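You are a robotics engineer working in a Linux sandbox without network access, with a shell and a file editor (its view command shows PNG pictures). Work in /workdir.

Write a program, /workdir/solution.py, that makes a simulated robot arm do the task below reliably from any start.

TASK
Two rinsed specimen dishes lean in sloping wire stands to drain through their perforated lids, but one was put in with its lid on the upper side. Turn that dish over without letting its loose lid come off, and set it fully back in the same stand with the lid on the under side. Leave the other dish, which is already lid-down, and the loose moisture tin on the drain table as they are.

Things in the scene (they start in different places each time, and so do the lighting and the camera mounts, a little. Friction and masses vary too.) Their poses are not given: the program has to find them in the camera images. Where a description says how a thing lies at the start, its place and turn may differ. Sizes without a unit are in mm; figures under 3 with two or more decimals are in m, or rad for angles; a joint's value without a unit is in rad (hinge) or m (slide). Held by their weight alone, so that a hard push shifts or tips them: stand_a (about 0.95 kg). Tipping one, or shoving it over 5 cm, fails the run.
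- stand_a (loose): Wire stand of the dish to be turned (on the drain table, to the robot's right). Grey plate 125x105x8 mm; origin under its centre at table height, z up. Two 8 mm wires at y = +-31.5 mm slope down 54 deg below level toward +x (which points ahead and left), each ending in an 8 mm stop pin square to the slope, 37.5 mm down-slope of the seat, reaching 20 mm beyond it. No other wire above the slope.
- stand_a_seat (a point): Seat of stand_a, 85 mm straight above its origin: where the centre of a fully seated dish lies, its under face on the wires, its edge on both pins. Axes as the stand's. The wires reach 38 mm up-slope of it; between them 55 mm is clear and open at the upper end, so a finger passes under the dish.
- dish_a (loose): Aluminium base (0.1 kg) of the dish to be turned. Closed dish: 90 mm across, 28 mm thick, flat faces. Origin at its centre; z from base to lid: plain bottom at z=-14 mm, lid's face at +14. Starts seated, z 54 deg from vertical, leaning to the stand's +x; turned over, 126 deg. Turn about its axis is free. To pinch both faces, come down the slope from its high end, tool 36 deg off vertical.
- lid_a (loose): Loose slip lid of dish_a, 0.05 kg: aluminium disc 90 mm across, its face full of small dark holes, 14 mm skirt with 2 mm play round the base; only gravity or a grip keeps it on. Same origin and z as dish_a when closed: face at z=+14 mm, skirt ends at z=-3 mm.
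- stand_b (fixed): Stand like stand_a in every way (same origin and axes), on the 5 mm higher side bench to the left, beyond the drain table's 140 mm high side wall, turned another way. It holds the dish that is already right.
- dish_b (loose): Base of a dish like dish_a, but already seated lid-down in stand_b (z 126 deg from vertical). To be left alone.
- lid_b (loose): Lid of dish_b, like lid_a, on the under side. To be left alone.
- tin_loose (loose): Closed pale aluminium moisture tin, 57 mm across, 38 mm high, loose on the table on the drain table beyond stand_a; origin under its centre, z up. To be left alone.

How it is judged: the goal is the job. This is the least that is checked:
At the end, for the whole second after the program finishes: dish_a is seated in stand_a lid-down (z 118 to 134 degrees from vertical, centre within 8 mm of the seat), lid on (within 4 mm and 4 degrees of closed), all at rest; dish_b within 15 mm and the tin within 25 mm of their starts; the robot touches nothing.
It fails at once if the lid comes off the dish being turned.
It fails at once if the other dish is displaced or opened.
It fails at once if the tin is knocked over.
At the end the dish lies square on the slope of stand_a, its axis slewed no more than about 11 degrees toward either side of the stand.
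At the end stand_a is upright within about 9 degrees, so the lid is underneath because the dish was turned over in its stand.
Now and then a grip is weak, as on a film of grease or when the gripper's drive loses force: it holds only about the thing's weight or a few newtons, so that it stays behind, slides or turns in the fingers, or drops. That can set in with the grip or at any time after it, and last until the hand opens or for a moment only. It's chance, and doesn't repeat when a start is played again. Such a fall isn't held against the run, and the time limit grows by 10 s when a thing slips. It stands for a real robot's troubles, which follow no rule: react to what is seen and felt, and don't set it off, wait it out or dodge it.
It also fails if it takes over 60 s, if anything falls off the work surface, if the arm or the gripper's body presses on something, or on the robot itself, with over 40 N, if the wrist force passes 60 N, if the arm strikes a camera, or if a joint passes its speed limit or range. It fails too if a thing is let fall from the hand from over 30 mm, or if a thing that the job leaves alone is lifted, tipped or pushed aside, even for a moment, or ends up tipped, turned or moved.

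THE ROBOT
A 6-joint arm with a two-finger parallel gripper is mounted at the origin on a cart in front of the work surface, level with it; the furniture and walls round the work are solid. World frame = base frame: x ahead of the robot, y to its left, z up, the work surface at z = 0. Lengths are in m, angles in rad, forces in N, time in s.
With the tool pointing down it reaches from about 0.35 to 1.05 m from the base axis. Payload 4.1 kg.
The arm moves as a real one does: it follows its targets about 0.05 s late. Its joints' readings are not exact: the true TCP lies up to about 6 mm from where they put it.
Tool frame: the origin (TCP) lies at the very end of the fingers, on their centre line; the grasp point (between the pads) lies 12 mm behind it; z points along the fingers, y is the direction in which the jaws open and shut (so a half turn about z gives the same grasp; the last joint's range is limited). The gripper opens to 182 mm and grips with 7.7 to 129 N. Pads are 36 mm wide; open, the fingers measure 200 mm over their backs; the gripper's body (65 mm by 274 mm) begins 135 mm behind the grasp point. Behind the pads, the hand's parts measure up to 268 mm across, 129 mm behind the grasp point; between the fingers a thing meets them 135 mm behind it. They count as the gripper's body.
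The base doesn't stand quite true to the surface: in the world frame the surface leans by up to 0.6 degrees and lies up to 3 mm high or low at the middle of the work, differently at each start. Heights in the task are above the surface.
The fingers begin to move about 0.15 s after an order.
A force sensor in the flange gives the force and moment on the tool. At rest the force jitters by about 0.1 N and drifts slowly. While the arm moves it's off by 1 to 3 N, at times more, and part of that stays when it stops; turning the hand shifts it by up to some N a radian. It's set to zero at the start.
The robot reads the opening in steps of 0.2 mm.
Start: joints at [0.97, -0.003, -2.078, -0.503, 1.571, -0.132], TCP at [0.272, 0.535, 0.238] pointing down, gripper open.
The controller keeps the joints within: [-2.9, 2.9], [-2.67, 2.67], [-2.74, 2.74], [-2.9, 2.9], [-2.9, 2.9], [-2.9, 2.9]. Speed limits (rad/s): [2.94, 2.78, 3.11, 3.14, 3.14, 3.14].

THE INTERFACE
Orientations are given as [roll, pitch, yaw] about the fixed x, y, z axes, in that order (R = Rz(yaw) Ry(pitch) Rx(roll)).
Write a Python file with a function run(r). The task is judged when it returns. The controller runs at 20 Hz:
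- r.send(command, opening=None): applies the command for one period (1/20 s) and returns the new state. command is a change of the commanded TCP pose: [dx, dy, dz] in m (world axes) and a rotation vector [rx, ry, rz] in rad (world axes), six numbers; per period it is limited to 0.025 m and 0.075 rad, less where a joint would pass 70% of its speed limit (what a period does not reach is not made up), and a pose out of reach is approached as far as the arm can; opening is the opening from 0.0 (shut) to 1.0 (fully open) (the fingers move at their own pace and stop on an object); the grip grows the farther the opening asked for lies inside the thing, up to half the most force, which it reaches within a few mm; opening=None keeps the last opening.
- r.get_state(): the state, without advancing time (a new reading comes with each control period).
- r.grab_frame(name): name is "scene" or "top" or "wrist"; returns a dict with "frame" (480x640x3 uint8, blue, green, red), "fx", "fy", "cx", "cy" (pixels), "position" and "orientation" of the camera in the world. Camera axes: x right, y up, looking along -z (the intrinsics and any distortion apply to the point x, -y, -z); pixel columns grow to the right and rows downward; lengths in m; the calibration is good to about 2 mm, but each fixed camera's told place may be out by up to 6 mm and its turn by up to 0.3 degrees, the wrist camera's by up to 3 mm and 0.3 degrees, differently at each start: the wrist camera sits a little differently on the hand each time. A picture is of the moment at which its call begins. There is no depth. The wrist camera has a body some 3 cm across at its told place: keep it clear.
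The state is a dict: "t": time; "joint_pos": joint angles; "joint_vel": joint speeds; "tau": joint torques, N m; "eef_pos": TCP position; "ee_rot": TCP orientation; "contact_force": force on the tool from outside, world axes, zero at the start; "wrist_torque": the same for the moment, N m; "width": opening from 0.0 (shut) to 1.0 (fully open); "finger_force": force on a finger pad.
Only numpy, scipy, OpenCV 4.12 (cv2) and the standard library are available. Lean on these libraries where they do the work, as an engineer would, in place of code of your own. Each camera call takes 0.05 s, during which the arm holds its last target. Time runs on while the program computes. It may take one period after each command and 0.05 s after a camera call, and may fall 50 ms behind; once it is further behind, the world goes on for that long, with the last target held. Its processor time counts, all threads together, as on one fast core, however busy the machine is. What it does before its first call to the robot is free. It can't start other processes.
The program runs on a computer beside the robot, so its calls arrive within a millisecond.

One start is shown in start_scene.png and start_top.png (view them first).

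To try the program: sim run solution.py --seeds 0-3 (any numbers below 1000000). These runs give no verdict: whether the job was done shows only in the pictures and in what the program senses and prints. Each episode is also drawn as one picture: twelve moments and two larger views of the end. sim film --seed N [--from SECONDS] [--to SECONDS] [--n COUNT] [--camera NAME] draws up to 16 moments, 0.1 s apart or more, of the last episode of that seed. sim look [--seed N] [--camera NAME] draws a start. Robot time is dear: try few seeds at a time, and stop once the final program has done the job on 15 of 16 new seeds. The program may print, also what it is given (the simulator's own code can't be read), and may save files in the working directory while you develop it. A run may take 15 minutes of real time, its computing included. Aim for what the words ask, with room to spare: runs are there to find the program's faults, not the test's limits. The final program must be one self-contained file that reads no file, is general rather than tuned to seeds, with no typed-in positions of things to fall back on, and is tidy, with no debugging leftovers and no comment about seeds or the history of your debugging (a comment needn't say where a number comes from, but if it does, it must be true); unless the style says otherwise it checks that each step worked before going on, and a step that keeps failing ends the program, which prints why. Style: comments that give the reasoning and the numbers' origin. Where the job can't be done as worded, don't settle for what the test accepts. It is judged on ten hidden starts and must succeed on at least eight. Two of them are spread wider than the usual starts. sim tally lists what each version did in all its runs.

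View /workdir/start_scene.png

View /workdir/start_top.png

```bash
cd /workdir; ls -la; sim --help; sim run --help; sim look --help; sim film --help; nproc; python3 -V
```

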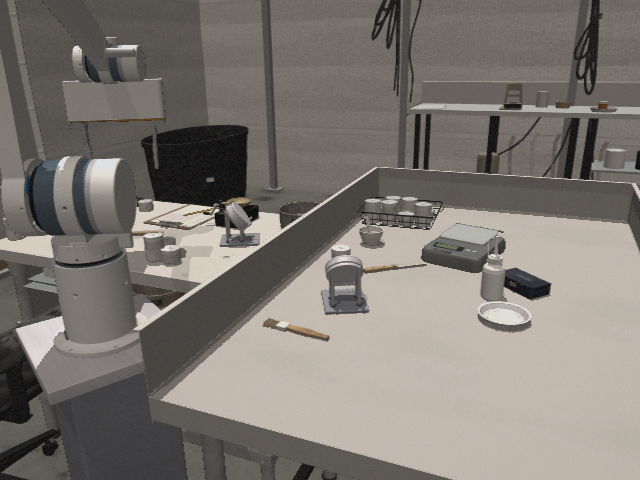

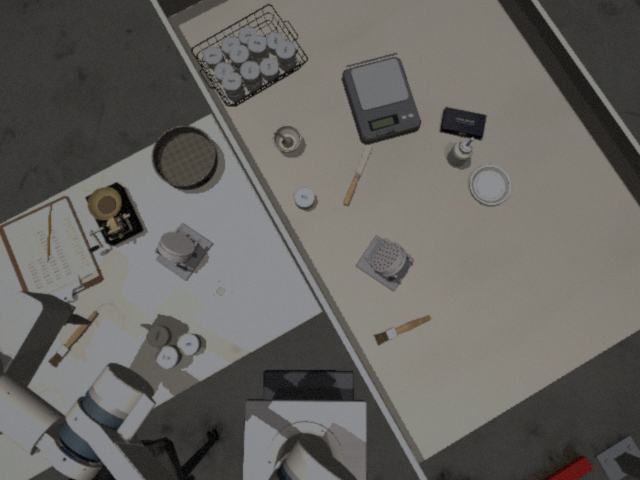

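```text
total 932
drwxr-xr-x  3 agent agent   4096 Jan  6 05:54 .
drwxr-xr-x 23 root  root    4096 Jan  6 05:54 ..
drwxr-xr-x  2 agent agent   4096 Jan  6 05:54 pics
-rw-r--r--  1 agent agent 462675 Jan  1  1970 start_scene.png
-rw-r--r--  1 agent agent 478579 Jan  1  1970 start_top.png
usage: sim [-h] {run,look,film,tally} ...

positional arguments:
  {run,look,film,tally}

options:
  -h, --help            show this help message and exit
usage: sim run [-h] [--seeds SEEDS] [--film] program

positional arguments:
  program

options:
  -h, --help     show this help message and exit
  --seeds SEEDS
  --film
usage: sim look [-h] [--seed SEED] [--camera CAMERA]

options:
  -h, --help       show this help message and exit
  --seed SEED
  --camera CAMERA
usage: sim film [-h] [--seed SEED] [--from START] [--to STOP] [--n N]
                [--camera CAMERA]

options:
  -h, --help       show this help message and exit
  --seed SEED
  --from START
  --to STOP
  --n N
  --camera CAMERA
4
Python 3.13.15
```

```bash
cd /workdir; for s in 0 1 2 3 4 5; do sim look --seed $s --camera top; done; sim look --seed 0 --camera wrist; sim look --seed 0; ls pics; sim tally; python3 -c "import cv2,scipy,numpy;print(cv2.__version__,scipy.__version__)"; pip list 2>/dev/null
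```

```text
picture: /workdir/pics/look_1.png
picture: /workdir/pics/look_2.png
picture: /workdir/pics/look_3.png
picture: /workdir/pics/look_4.png
picture: /workdir/pics/look_5.png
picture: /workdir/pics/look_6.png
picture: /workdir/pics/look_7.png
picture: /workdir/pics/look_8.png
look_1.png
look_2.png
look_3.png
look_4.png
look_5.png
look_6.png
look_7.png
look_8.png
no runs yet
4.12.0 1.16.1
```

```bash
cd /workdir; python3 -c "
import cv2,numpy as np
im=[cv2.imread(f'pics/look_{i}.png') for i in range(1,9)]
print([i.shape for i in im])
im=[cv2.resize(i,(640,480)) for i in im]
cv2.imwrite('m.png',np.vstack([np.hstack(im[i:i+2]) for i in range(0,8,2)]))"
```

View /workdir/m.png

```text
[(480, 640, 3), (480, 640, 3), (480, 640, 3), (480, 640, 3), (480, 640, 3), (480, 640, 3), (480, 640, 3), (480, 640, 3)]
```

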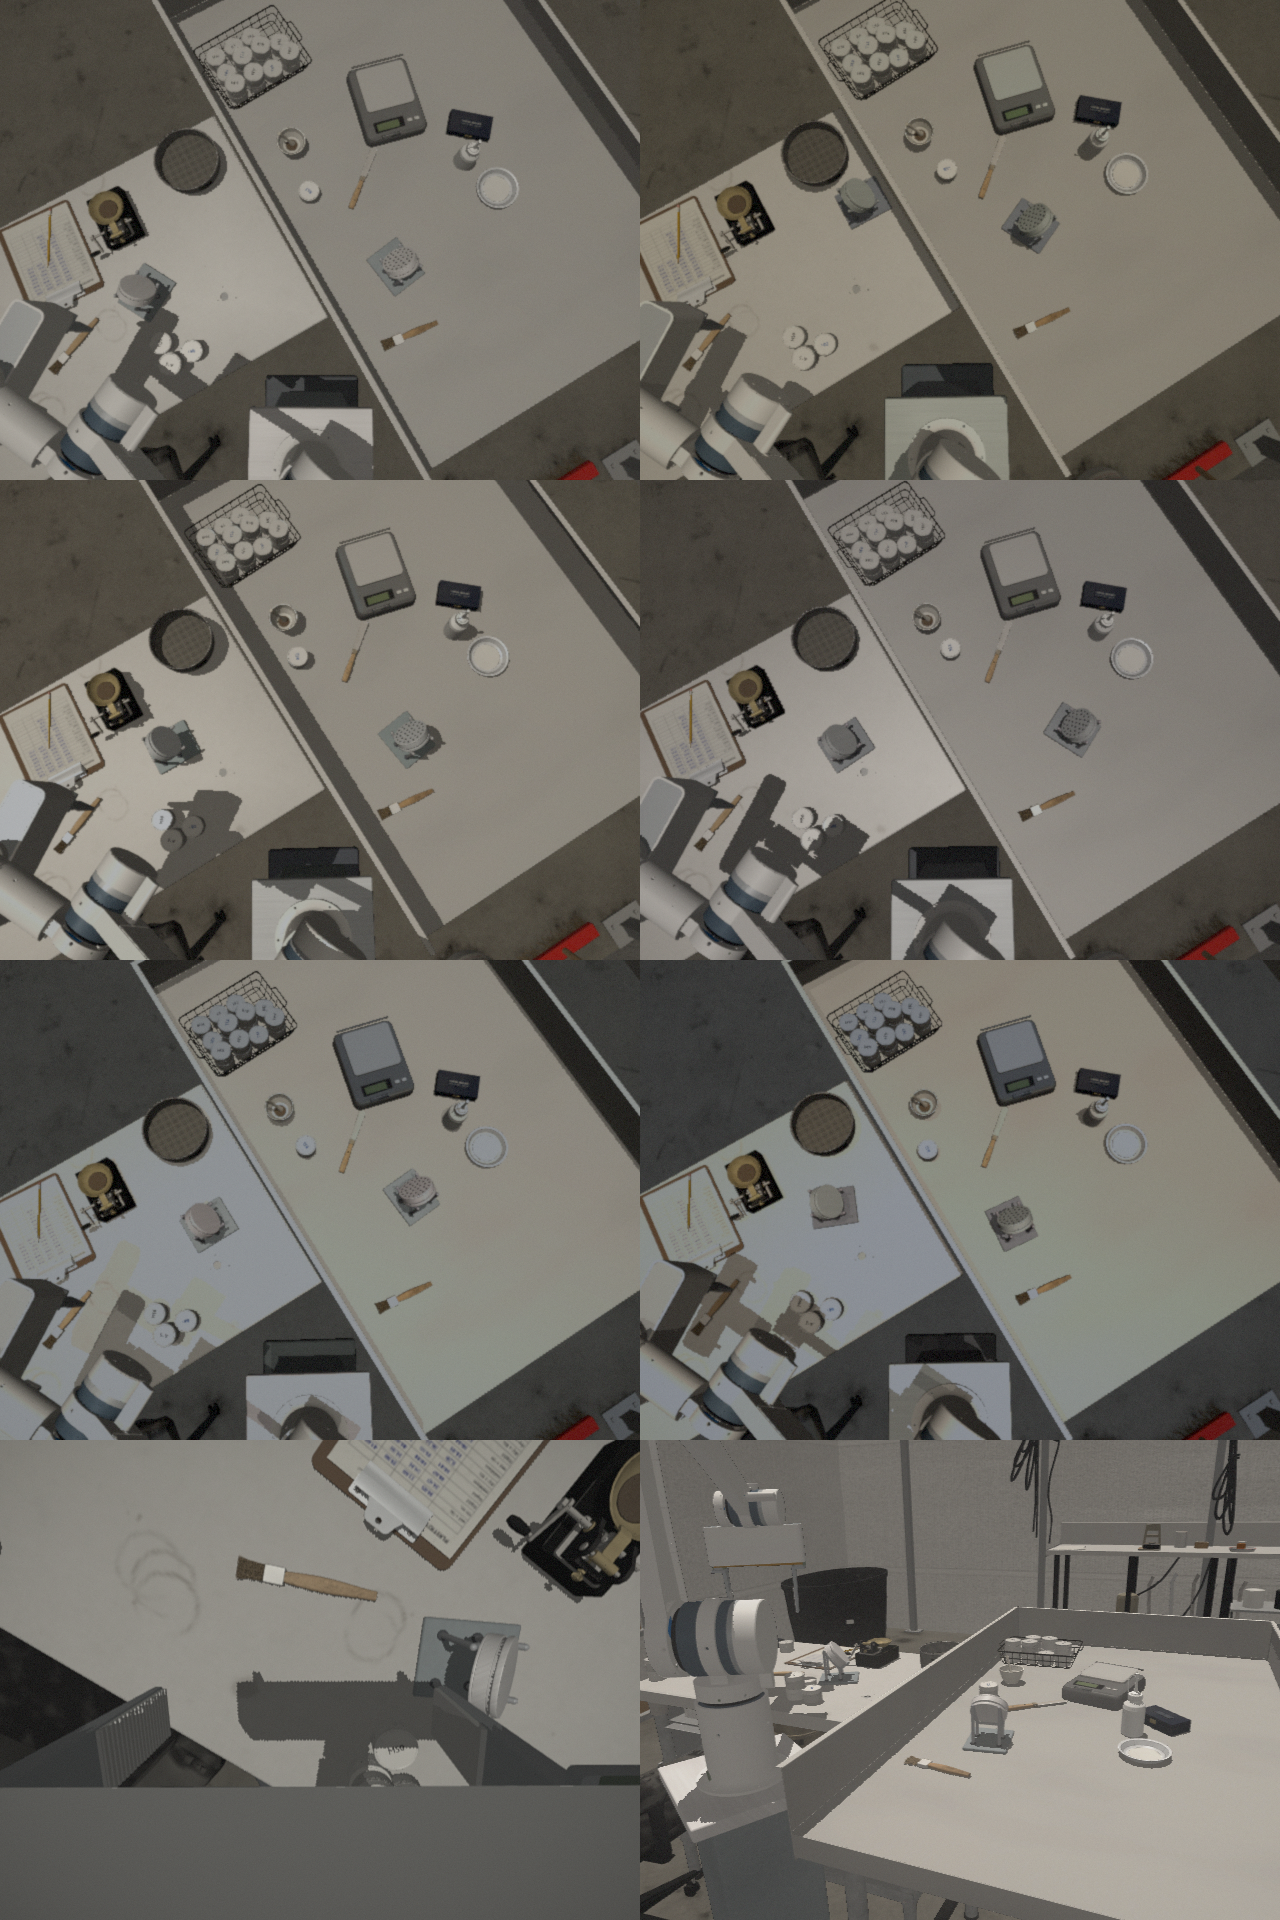

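```bash
cd /workdir; mkdir -p d; cat > p0.py <<'E'
import pickle, numpy as np
def run(r):
    s=r.get_state(); print(s)
    D={}
    for n in ('top','scene','wrist'):
        f=r.grab_frame(n); D[n]=f; print(n,{k:v for k,v in f.items() if k!='frame'})
    pickle.dump((s,D),open('/workdir/d/p0.pkl','wb'))
E
sim run p0.py --seeds 0; ls d pics
```

```text
seed 0: ran (1.45 s)
  peaks (forces smoothed over 0.04 s; joint_speed as a share of its limit): {'wrist_N': 0.03, 'joint_speed': 0.0}
  printed:
    {'t': 0.0, 'joint_pos': array([ 0.96949243, -0.00295815, -2.07833941, -0.50316022,  1.57080053,
           -0.13152249]), 'joint_vel': array([ 1.81749503e-03, -1.06843864e-03, -3.50878722e-03, -1.88255142e-03,
           -2.64128952e-03,  7.69329947e-05]), 'tau': array([-1.50379255e-02, -3.99678866e+01,  3.72493363e+01, -6.50730206e+00,
           -1.24975159e-02,  1.85450167e-02]), 'eef_pos': array([0.27133573, 0.53462031, 0.23777276]), 'ee_rot': array([-3.14140165e+00,  1.41185407e-03,  1.10101505e+00]), 'contact_force': array([0., 0., 0.]), 'wrist_torque': array([-5.05591664e-05, -7.11383624e-04,  4.30323352e-04]), 'finger_force': 0.0, 'width': 0.9996212121212122}
    top {'fx': 509.5675394883953, 'fy': 509.5675394883953, 'cx': 313.7693381171473, 'cy': 239.29219891684235, 'position': array([ 0.3633351 , -0.01010072,  1.38051339]), 'orientation': array([ 0.16794529,  0.00330524, -1.56819039])}
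    scene {'fx': 543.4101428730787, 'fy': 543.4101428730787, 'cx': 312.2959294765895, 'cy': 247.4825648305043, 'position': array([-0.2700192 , -1.14855276,  0.57732487]), 'orientation': array([ 1.22992127,  0.03422716, -0.65248461])}
    wrist {'fx': 368.1745976954061, 'fy': 368.1745976954061, 'cx': 322.6303177329743, 'cy': 232.09627770484403, 'position': array([0.32301164, 0.6008823 , 0.48160452]), 'orientation': array([-0.23066638, -0.00052296, -0.46922024])}
1 run
d:
p0.pkl

pics:
look_1.png
look_2.png
look_3.png
look_4.png
look_5.png
look_6.png
look_7.png
look_8.png
```

```bash
cd /workdir; cat > lib.py <<'E'
import pickle, numpy as np, cv2
from scipy.spatial.transform import Rotation as Ro
def eul(e): return Ro.from_euler('xyz',e).as_matrix()
def back(f,uv,z):
    R=eul(f['orientation']); d=R@np.array([(uv[0]-f['cx'])/f['fx'],-(uv[1]-f['cy'])/f['fy'],-1]); p=f['position']
    return p+d*(z-p[2])/d[2]
E
python3 -c "
from lib import *
s,D=pickle.load(open('d/p0.pkl','rb'))
f=D['top']
cv2.imwrite('m.png',cv2.resize(f['frame'][215:315,345:445],None,fx=8,fy=8,interpolation=cv2.INTER_CUBIC))
for uv in [(367,260),(396,237),(425,273),(397,296)]: print(back(f,uv,0.008))
print(back(f,(309,190),.038))
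for uv in [(328,310),(220,120),(420,465)]: print(back(f,uv,.14))
"
```

View /workdir/m.png

```text
[ 0.53935106 -0.14948441  0.008     ]
[ 0.60283539 -0.22964103  0.008     ]
[ 0.50433833 -0.30548726  0.008     ]
[ 0.44233926 -0.2284108   0.008     ]
[0.72674137 0.00824143 0.038     ]
[ 0.40071821 -0.04023091  0.14      ]
[0.88445731 0.23661927 0.14      ]
[ 0.04870106 -0.25064623  0.14      ]
```

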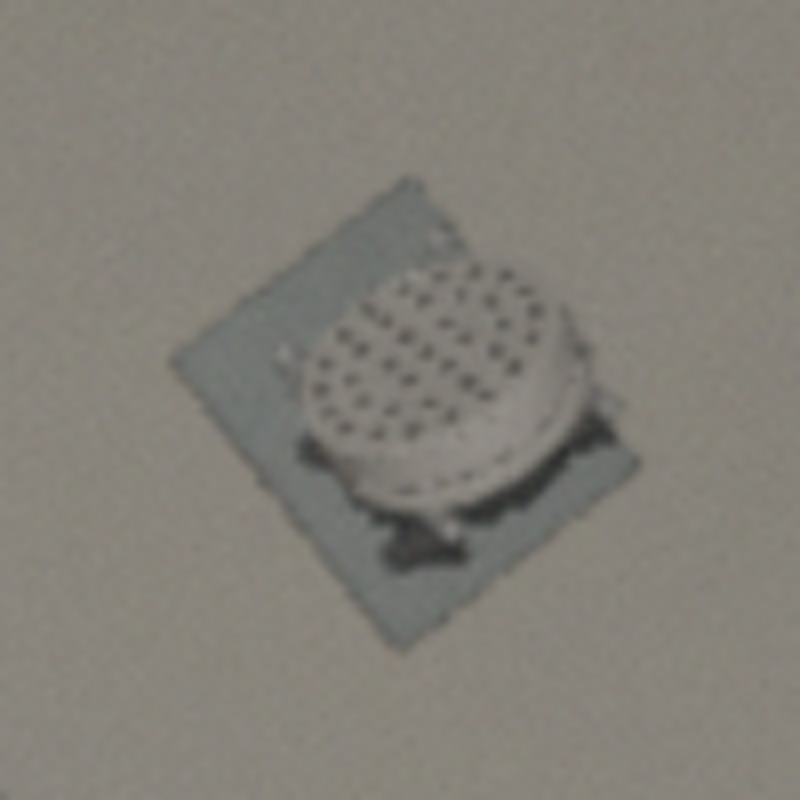

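```bash
cd /workdir; cat > p1.py <<'E'
import pickle, numpy as np
from scipy.spatial.transform import Rotation as Ro
def eul(e): return Ro.from_euler('xyz',e).as_matrix()
def run(r):
    s=r.get_state(); L=[s]; F=[]
    cur=[s['eef_pos'].copy(),eul(s['ee_rot'])]
    def go(p,R,op=None,v=0.25,w=0.9):
        dp=p-cur[0]; dr=Ro.from_matrix(R@cur[1].T).as_rotvec()
        n=int(max(np.linalg.norm(dp)/v,np.linalg.norm(dr)/w)*20*1.5)+2
        u=np.linspace(0,1,n+1); u=u*u*(3-2*u)
        for k in np.diff(u): L.append(r.send(np.r_[dp*k,dr*k],op))
        for k in range(8): L.append(r.send(np.zeros(6),op))
        s=L[-1]; print(np.round(s['t'],2),np.round(s['joint_pos'],2),np.round(s['eef_pos']-p,4),np.round(Ro.from_matrix(R@eul(s['ee_rot']).T).as_rotvec(),3),np.round(s['contact_force'],2))
        cur[:]=[p,R]
    def snap(n='wrist'): F.append((n,r.get_state(),r.grab_frame(n)))
    psi=np.radians(38); a=np.radians(54)
    X=np.array([np.cos(psi),np.sin(psi),0]);Y=np.array([-X[1],X[0],0]);Z=np.array([0,0,1.])
    d=np.cos(a)*X-np.sin(a)*Z; n=np.sin(a)*X+np.cos(a)*Z
    seat=np.array([.522,-.228,.085])
    go(cur[0]+[0.05,-.05,.08],cur[1])
    R0=np.c_[-Y,np.cross(-Z,-Y),-Z]
    go(np.array([.55,.1,.32]),Ro.from_rotvec([0,0,-1.]).as_matrix()@cur[1])
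    go(seat+[0,0,.15],R0); snap()
    R1=np.c_[-Y,np.cross(d,-Y),d]
    go(seat-.14*d,R1,0.3); snap(); snap('scene'); snap('top')
    go(seat-.07*d,R1,0.3); snap()
    go(seat-.10*d,R1,0.3)
    for t in (0.8,1.6,2.4):
        go(seat-.10*d,Ro.from_rotvec(d*t).as_matrix()@R1); snap()
    for t in (0.8,-.8,-1.6,-2.4):
        go(seat-.10*d,Ro.from_rotvec(d*t).as_matrix()@R1); snap()
    pickle.dump((L,F),open('/workdir/d/p1.pkl','wb'))
E
sim run p1.py --seeds 0; python3 -c "
from lib import *
L,F=pickle.load(open('d/p1.pkl','rb'))
im=[f[2]['frame'] for f in F]
cv2.imwrite('m.png',np.vstack([np.hstack(im[i:i+3]) for i in range(0,12,3)]))"
```

View /workdir/m.png

```text
seed 0: ran (27.0 s)
  peaks (forces smoothed over 0.04 s; joint_speed as a share of its limit): {'wrist_N': 3.38, 'joint_speed': 0.29}
  printed:
    1.1 [ 0.85 -0.12 -1.98 -0.29  1.57 -0.25] [0.0001 0.0009 0.0024] [-0.003  0.003 -0.001] [-0.13  0.34 -0.17]
    4.25 [ 0.04 -0.18 -2.03 -0.28  1.57 -0.06] [ 0.0003 -0.0002  0.0004] [0.    0.001 0.001] [ 5.14 -3.98 -0.02]
    6.75 [-0.55 -0.07 -2.15 -0.51  1.57  0.36] [-0.0001 -0.      0.0002] [0.    0.    0.001] [  4.51 -10.93   0.16]
    8.3 [-1.06 -0.11 -2.39 -0.61  2.19 -0.18] [ 0.0002 -0.0014  0.002 ] [0.004 0.002 0.003] [  4.87 -11.69   1.65]
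    9.35 [-0.98  0.07 -2.47 -0.92  2.2  -0.08] [-0.0012  0.0009 -0.0008] [-0.002 -0.002  0.002] [  4.86 -11.38   1.1 ]
    10.05 [-1.01 -0.02 -2.44 -0.78  2.2  -0.13] [0.0009 0.0027 0.0005] [-0.001  0.002 -0.001] [  4.33 -10.84   0.9 ]
    11.85 [-1.01 -0.02 -2.44 -0.78  2.2   0.67] [0.0011 0.0001 0.0017] [0.001 0.003 0.001] [  0.59 -13.63  -2.01]
    13.7 [-1.01 -0.02 -2.44 -0.78  2.19  1.47] [0.0002 0.0003 0.0007] [ 0.    -0.001  0.001] [ -4.57 -11.86  -4.06]
    15.55 [-1.01 -0.02 -2.44 -0.78  2.19  2.27] [-0.     -0.0001  0.0006] [ 0.001 -0.002 -0.   ] [-7.57 -7.52 -3.91]
    18.75 [-1.01 -0.02 -2.44 -0.78  2.19  0.67] [ 0.0004 -0.0008  0.001 ] [ 0.002 -0.001  0.001] [  0.44 -13.68  -2.22]
    21.95 [-1.01 -0.02 -2.44 -0.78  2.2  -0.93] [0.0002 0.0011 0.0001] [-0.001  0.001 -0.   ] [ 5.11 -6.3   3.79]
    23.8 [-1.01 -0.02 -2.44 -0.78  2.2  -1.73] [0.0002 0.0011 0.0001] [-0.     0.001 -0.001] [ 1.93 -1.61  4.42]
    25.65 [-1.01 -0.02 -2.44 -0.78  2.2  -2.53] [-0.0005  0.0016 -0.0002] [-0.003 -0.    -0.001] [-3.03 -0.25  2.07]
seed 0 drawn, picture: /workdir/pics/film_2_0.png
1 run
```

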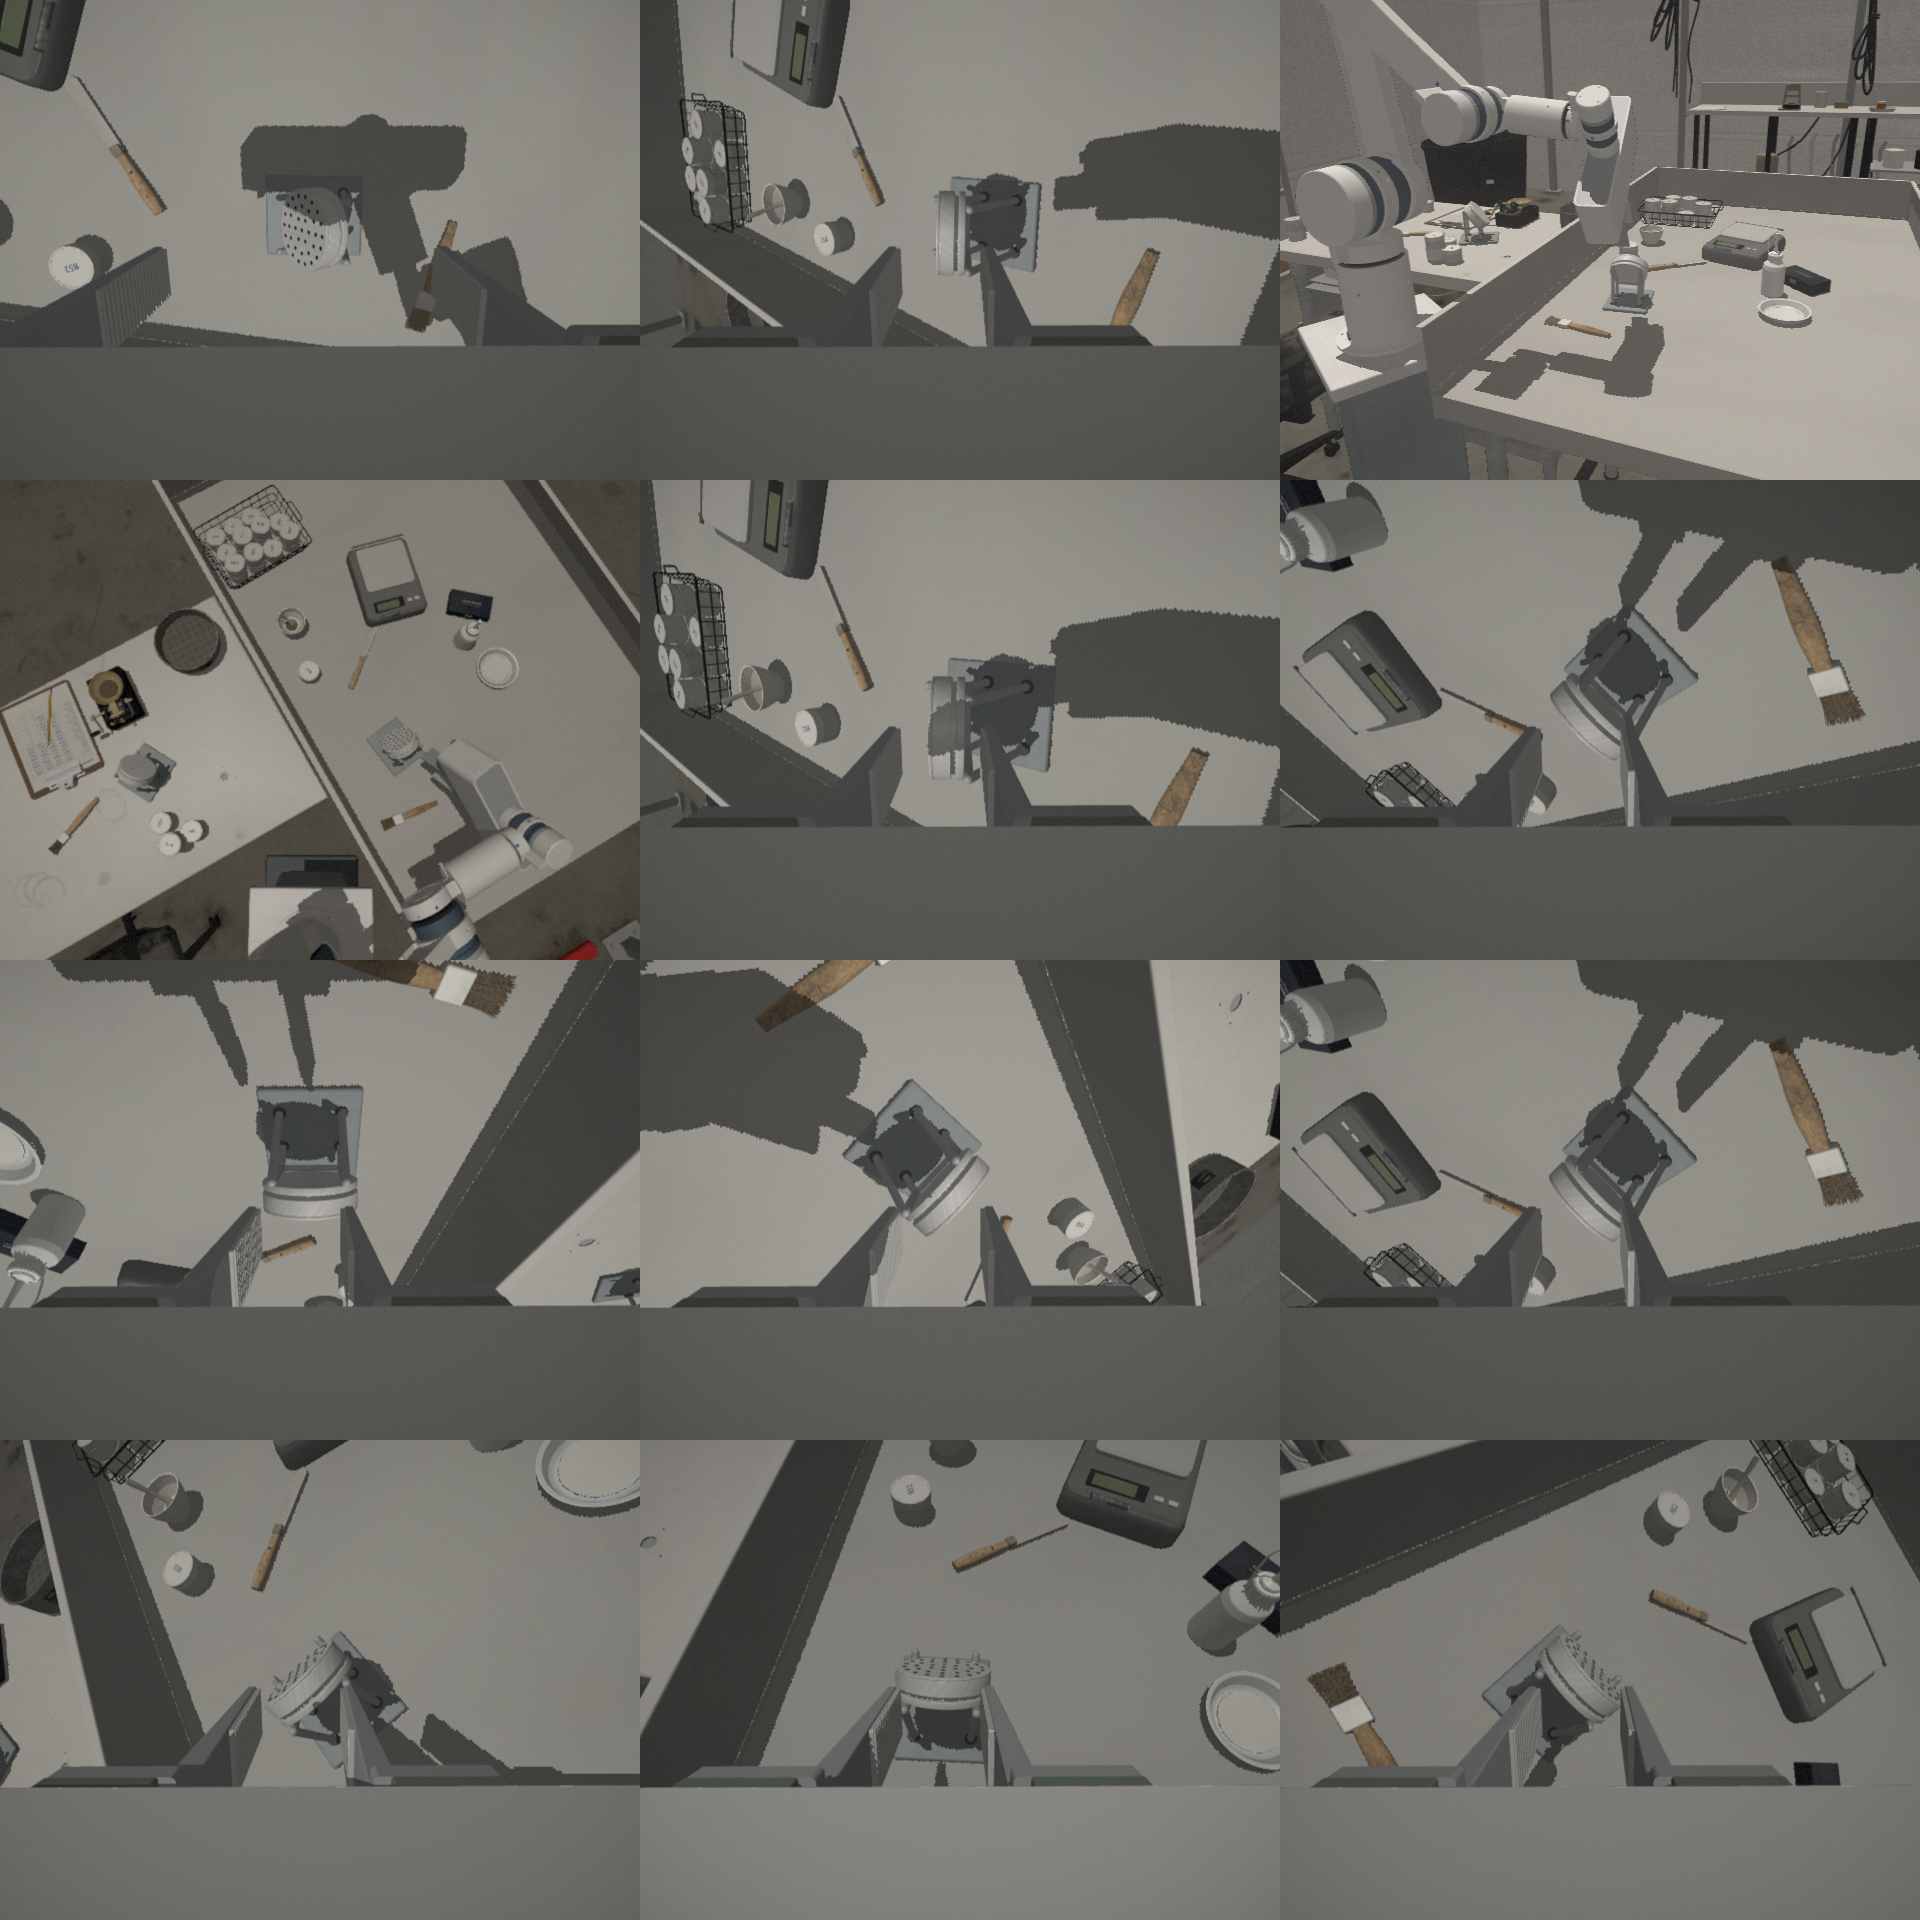

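```bash
cd /workdir; cat > fk.py <<'E'
from lib import *
from scipy.optimize import least_squares
np.set_printoptions(precision=4,suppress=True,linewidth=150)
L,F=pickle.load(open('d/p1.pkl','rb'))
for n,s,f in F:
    if n=='wrist':
        R=eul(s['ee_rot']); print(R.T@(f['position']-s['eef_pos']),Ro.from_matrix(R.T@eul(f['orientation'])).as_euler('xyz'),s['width'])
def rz(a): return Ro.from_rotvec([0,0,a]).as_matrix()
def ry(a): return Ro.from_rotvec([0,a,0]).as_matrix()
def rx(a): return Ro.from_rotvec([a,0,0]).as_matrix()
def fk(q,P,sg):
    d1,a2,a3,d4,d5,d6=P
    R=rz(q[0]); p=np.array([0,0,d1])+R@[0,d4,0]
    R=R@ry(q[1]); p=p+R@[0,0,a2]
    R=R@ry(-q[2]); p=p+R@[0,0,a3]
    R=R@ry(q[3]); p=p+R@[0,0,d5]
    R=R@rz(sg*(q[4]-np.pi/2))@ry(np.pi/2)@rz(np.pi+q[5]); p=p+R@[0,0,d6]
    return p,R
for sg in(1,-1):
    def res(P):
        o=[]
        for s in L[::5]:
            p,R=fk(s['joint_pos'],P,sg); o+=[p-s['eef_pos'],Ro.from_matrix(R.T@eul(s['ee_rot'])).as_rotvec()]
        return np.concatenate(o)
    o=least_squares(res,[.2,.5,.5,.1,.1,.3]); print(sg,o.x,np.abs(o.fun.reshape(-1,6)).max(0))
im=[F[i][2]['frame'] for i in (0,4,6,10)]
cv2.imwrite('m.png',np.vstack([np.hstack([cv2.resize(i[150:350,210:410],None,fx=4.5,fy=4.5,interpolation=cv2.INTER_CUBIC) for i in im[k:k+2]]) for k in (0,2)]))
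E
python3 fk.py
```

View /workdir/m.png

```text
[ 0.0821  0.016  -0.244 ] [2.9124 0.0007 1.5702] 0.9996212121212122
[ 0.0821  0.016  -0.244 ] [2.9123 0.0007 1.5702] 0.2997749231444884
[ 0.0821  0.016  -0.244 ] [2.9123 0.0007 1.5702] 0.2997749231444884
[ 0.0821  0.016  -0.244 ] [2.9124 0.0007 1.5702] 0.2997749231444884
[ 0.0821  0.016  -0.244 ] [2.9123 0.0007 1.5702] 0.2997749231444884
[ 0.0821  0.016  -0.244 ] [2.9124 0.0007 1.5702] 0.2997749231444884
[ 0.0821  0.016  -0.244 ] [2.9124 0.0007 1.5702] 0.2997749231444884
[ 0.0821  0.016  -0.244 ] [2.9124 0.0007 1.5702] 0.2997749231444884
[ 0.0821  0.016  -0.244 ] [2.9123 0.0007 1.5702] 0.2997749231444884
[ 0.0821  0.016  -0.244 ] [2.9123 0.0007 1.5702] 0.2997749231444884
1 [0.3116 0.4483 0.4265 0.0787 0.2227 0.3155] [0. 0. 0. 0. 0. 0.]
-1 [ 0.2087 -0.1391  0.1628  0.0876  0.3585 -0.2939] [0.0596 0.0712 0.0591 1.2517 1.2503 0.    ]
```

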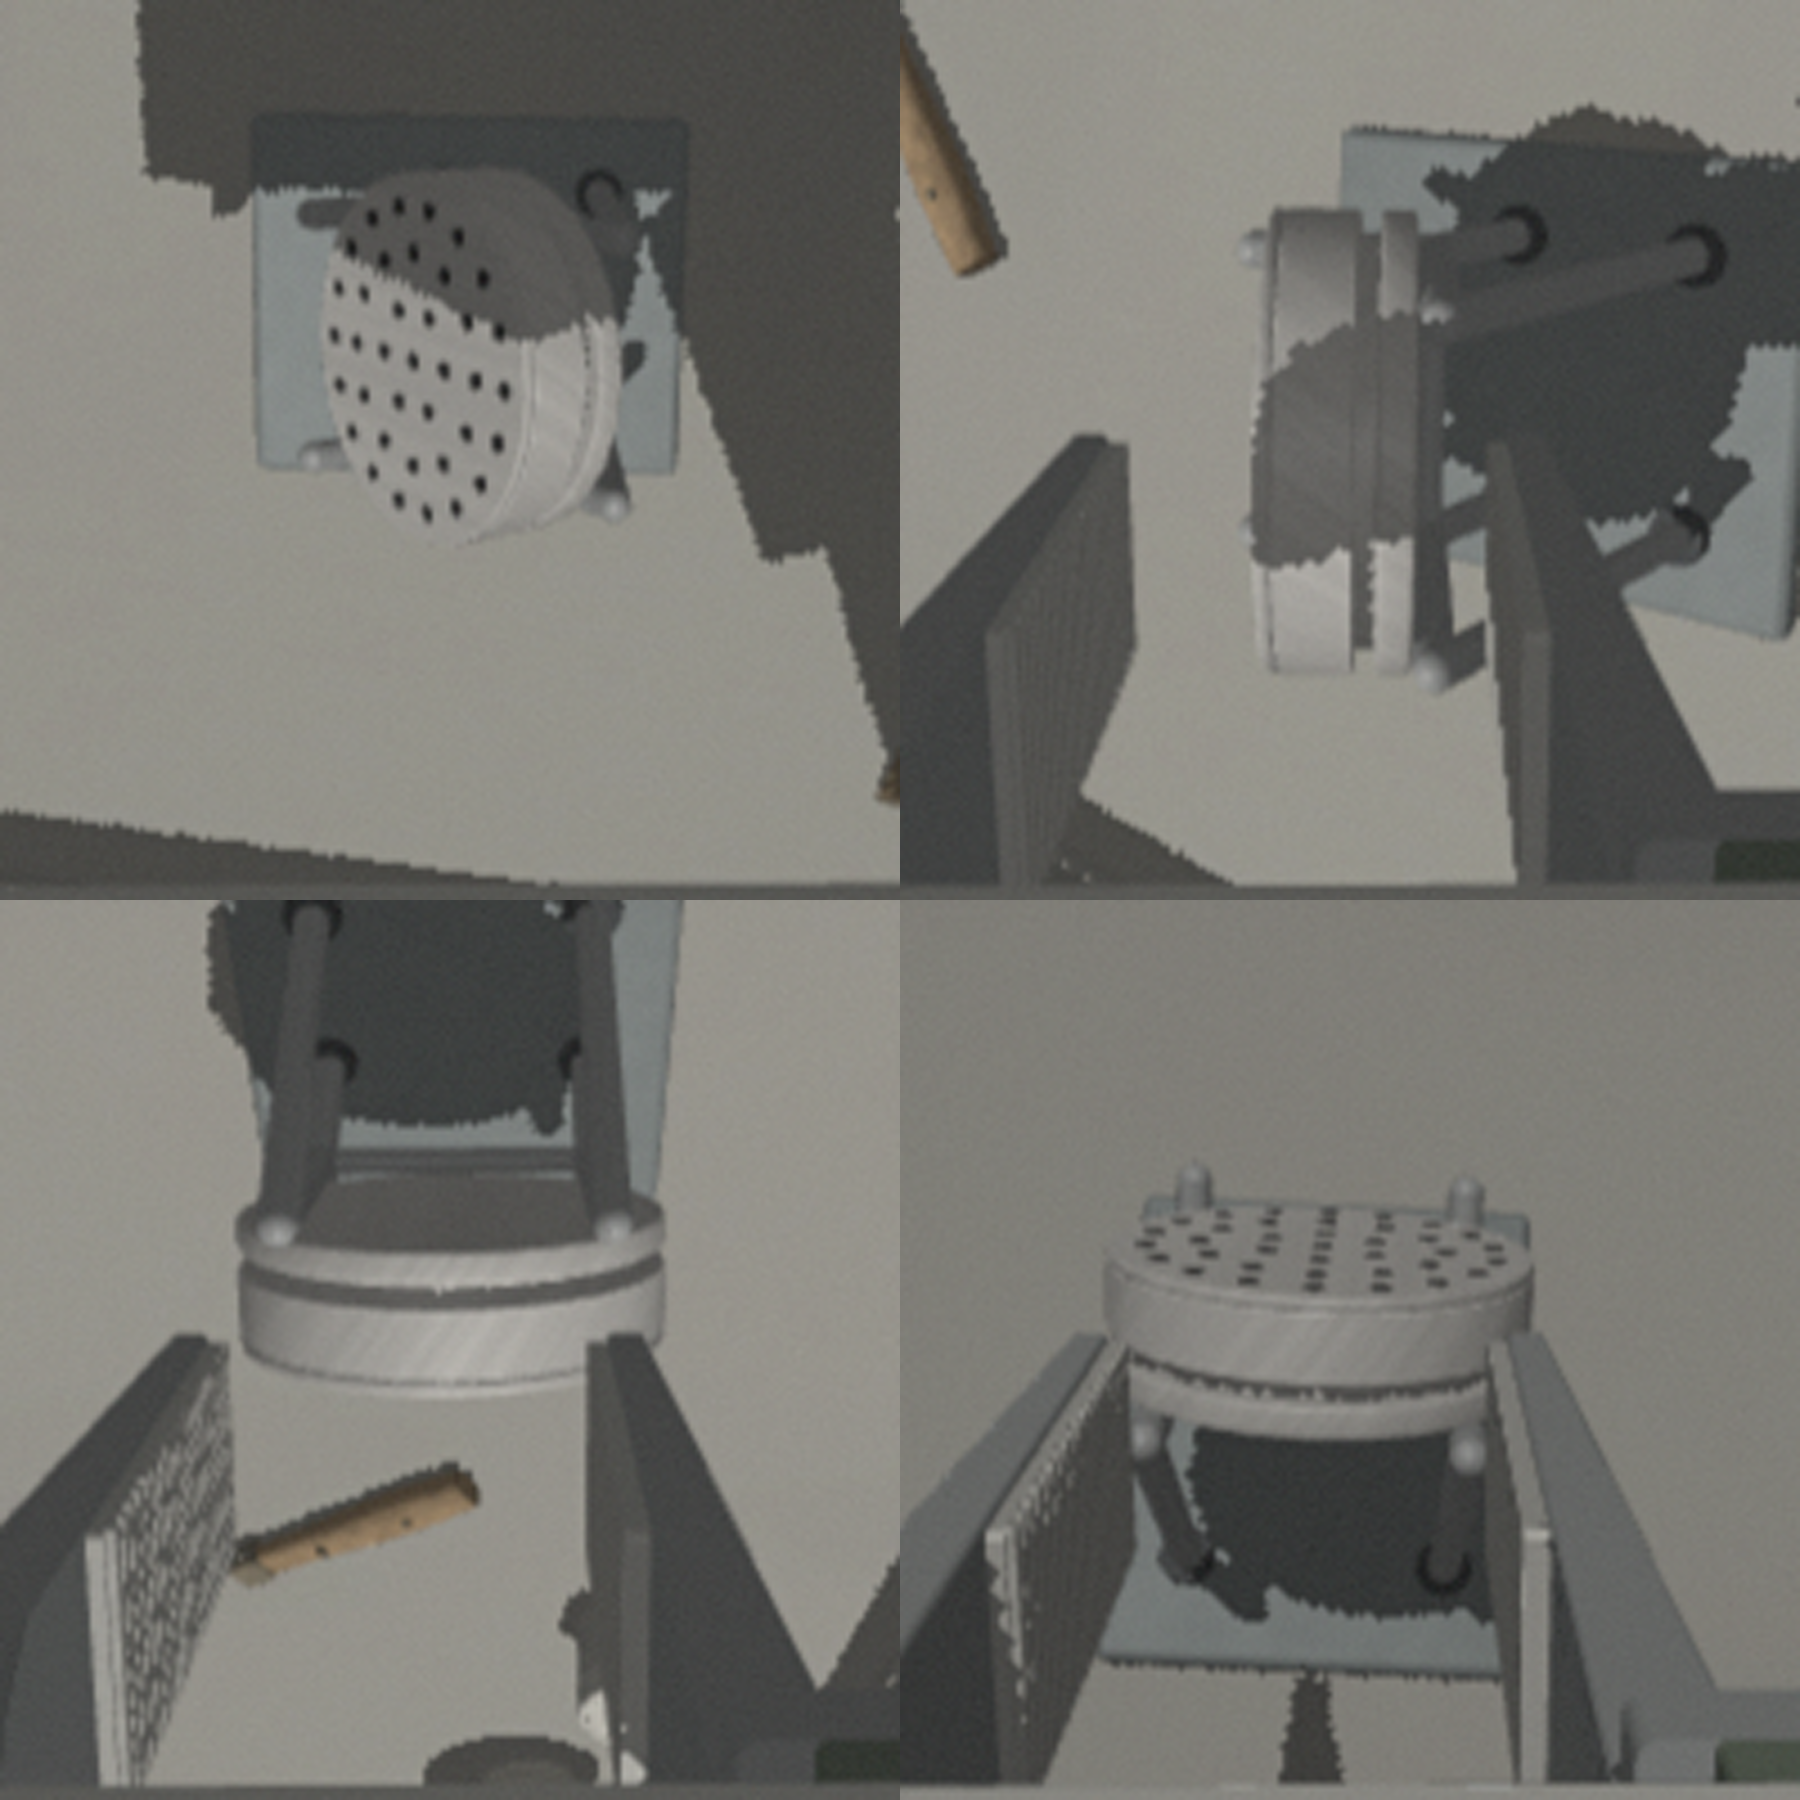

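```bash
cd /workdir; cat > kin.py <<'E'
from lib import *
np.set_printoptions(precision=3,suppress=True,linewidth=150)
def rv(v): return Ro.from_rotvec(v).as_matrix()
def q16(p,R):
    w=p-.3155*R[:,2]
    q1=np.arctan2(w[1],w[0])-np.arcsin(.0787/np.hypot(w[0],w[1]))
    a=np.array([-np.sin(q1),np.cos(q1),0])
    return q1,np.arctan2(-a@R[:,0],-a@R[:,1]),np.hypot(w[0],w[1])
if __name__=='__main__':
  L,F=pickle.load(open('d/p1.pkl','rb'))
  for n,s,f in F[::2]: print(s['joint_pos'],q16(s['eef_pos'],eul(s['ee_rot'])))
  for c in [(.52,-.23),(.6,-.23),(.46,-.15),(.5,-.3),(.6,-.12)]:
   for ps in (10,20,30,35,40,50,60):
    psi=np.radians(ps); a=np.radians(54)
    X=np.array([np.cos(psi),np.sin(psi),0]);Y=np.array([-X[1],X[0],0]);Z=np.array([0,0,1.])
    d=np.cos(a)*X-np.sin(a)*Z; n=np.sin(a)*X+np.cos(a)*Z
    R=np.c_[-Y,np.cross(d,-Y),d]; s=np.array([*c,.085])
    o=[]
    for v in (0*n,n*.2,-n*.2,Y*.1,-Y*.1):
        Q=rv(v)@R; o.append(q16(s+.012*Q[:,2],Q)[1])
    print(c,ps,np.array(o),round(q16(s,R)[2],3))
E
python3 kin.py
```

```text
[-0.551 -0.069 -2.15  -0.51   1.571  0.359] (np.float64(-0.5505599435202554), np.float64(0.35851021834601715), np.float64(0.5693950310730869))
[-1.06  -0.112 -2.394 -0.608  2.19  -0.184] (np.float64(-1.0596217670231174), np.float64(-0.18372515765513098), np.float64(0.5006262035908304))
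[-0.977  0.069 -2.469 -0.916  2.197 -0.084] (np.float64(-0.9771045039814221), np.float64(-0.0838084275298183), np.float64(0.5018063060281853))
[-1.011 -0.017 -2.44  -0.778  2.194  1.473] (np.float64(-1.0106773596990195), np.float64(1.4735026275757908), np.float64(0.5016178994699297))
[-1.011 -0.016 -2.438 -0.779  2.193  0.674] (np.float64(-1.0106872823866768), np.float64(0.6740509599564077), np.float64(0.502292428778449))
[-1.011 -0.016 -2.442 -0.78   2.196 -1.729] (np.float64(-1.0106897833249489), np.float64(-1.7284606301069967), np.float64(0.5011279681376719))
(0.52, -0.23) 10 [0.664 0.481 0.823 0.684 0.65 ] 0.427
(0.52, -0.23) 20 [0.434 0.256 0.601 0.466 0.403] 0.453
(0.52, -0.23) 30 [0.205 0.044 0.37  0.251 0.157] 0.483
(0.52, -0.23) 35 [ 0.093 -0.055  0.253  0.146  0.037] 0.499
(0.52, -0.23) 40 [-0.016 -0.15   0.135  0.043 -0.08 ] 0.515
(0.52, -0.23) 50 [-0.223 -0.325 -0.097 -0.156 -0.297] 0.547
(0.52, -0.23) 60 [-0.414 -0.483 -0.321 -0.343 -0.492] 0.579
(0.6, -0.23) 10 [0.792 0.625 0.928 0.798 0.792] 0.493
(0.6, -0.23) 20 [0.569 0.396 0.72  0.586 0.558] 0.517
(0.6, -0.23) 30 [0.343 0.175 0.502 0.373 0.316] 0.545
(0.6, -0.23) 35 [0.23  0.07  0.39  0.267 0.194] 0.56
(0.6, -0.23) 40 [ 0.119 -0.032  0.277  0.162  0.074] 0.576
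(0.6, -0.23) 50 [-0.097 -0.221  0.046 -0.042 -0.157] 0.608
(0.6, -0.23) 60 [-0.3   -0.392 -0.182 -0.237 -0.369] 0.64
(0.46, -0.15) 10 [0.695 0.493 0.88  0.727 0.667] 0.332
(0.46, -0.15) 20 [0.455 0.265 0.641 0.501 0.408] 0.357
(0.46, -0.15) 30 [0.22  0.054 0.396 0.28  0.156] 0.385
(0.46, -0.15) 35 [ 0.106 -0.044  0.274  0.173  0.035] 0.401
(0.46, -0.15) 40 [-0.003 -0.137  0.152  0.068 -0.081] 0.417
(0.46, -0.15) 50 [-0.21  -0.309 -0.087 -0.132 -0.295] 0.449
(0.46, -0.15) 60 [-0.399 -0.464 -0.312 -0.318 -0.486] 0.481
(0.5, -0.3) 10 [0.516 0.336 0.678 0.542 0.494] 0.459
(0.5, -0.3) 20 [0.286 0.119 0.452 0.326 0.247] 0.488
(0.5, -0.3) 30 [ 0.063 -0.082  0.22   0.115  0.006] 0.519
(0.5, -0.3) 35 [-0.046 -0.175  0.103  0.013 -0.109] 0.535
(0.5, -0.3) 40 [-0.15  -0.264 -0.014 -0.087 -0.219] 0.551
(0.5, -0.3) 50 [-0.348 -0.429 -0.241 -0.279 -0.423] 0.583
(0.5, -0.3) 60 [-0.528 -0.578 -0.455 -0.458 -0.604] 0.615
(0.6, -0.12) 10 [0.98  0.82  1.11  0.983 0.984] 0.444
(0.6, -0.12) 20 [0.761 0.588 0.905 0.771 0.758] 0.464
(0.6, -0.12) 30 [0.536 0.359 0.693 0.557 0.519] 0.488
(0.6, -0.12) 35 [0.422 0.248 0.583 0.45  0.396] 0.502
(0.6, -0.12) 40 [0.308 0.14  0.471 0.343 0.274] 0.517
(0.6, -0.12) 50 [ 0.084 -0.063  0.241  0.132  0.032] 0.548
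(0.6, -0.12) 60 [-0.13  -0.248  0.009 -0.071 -0.195] 0.58
```

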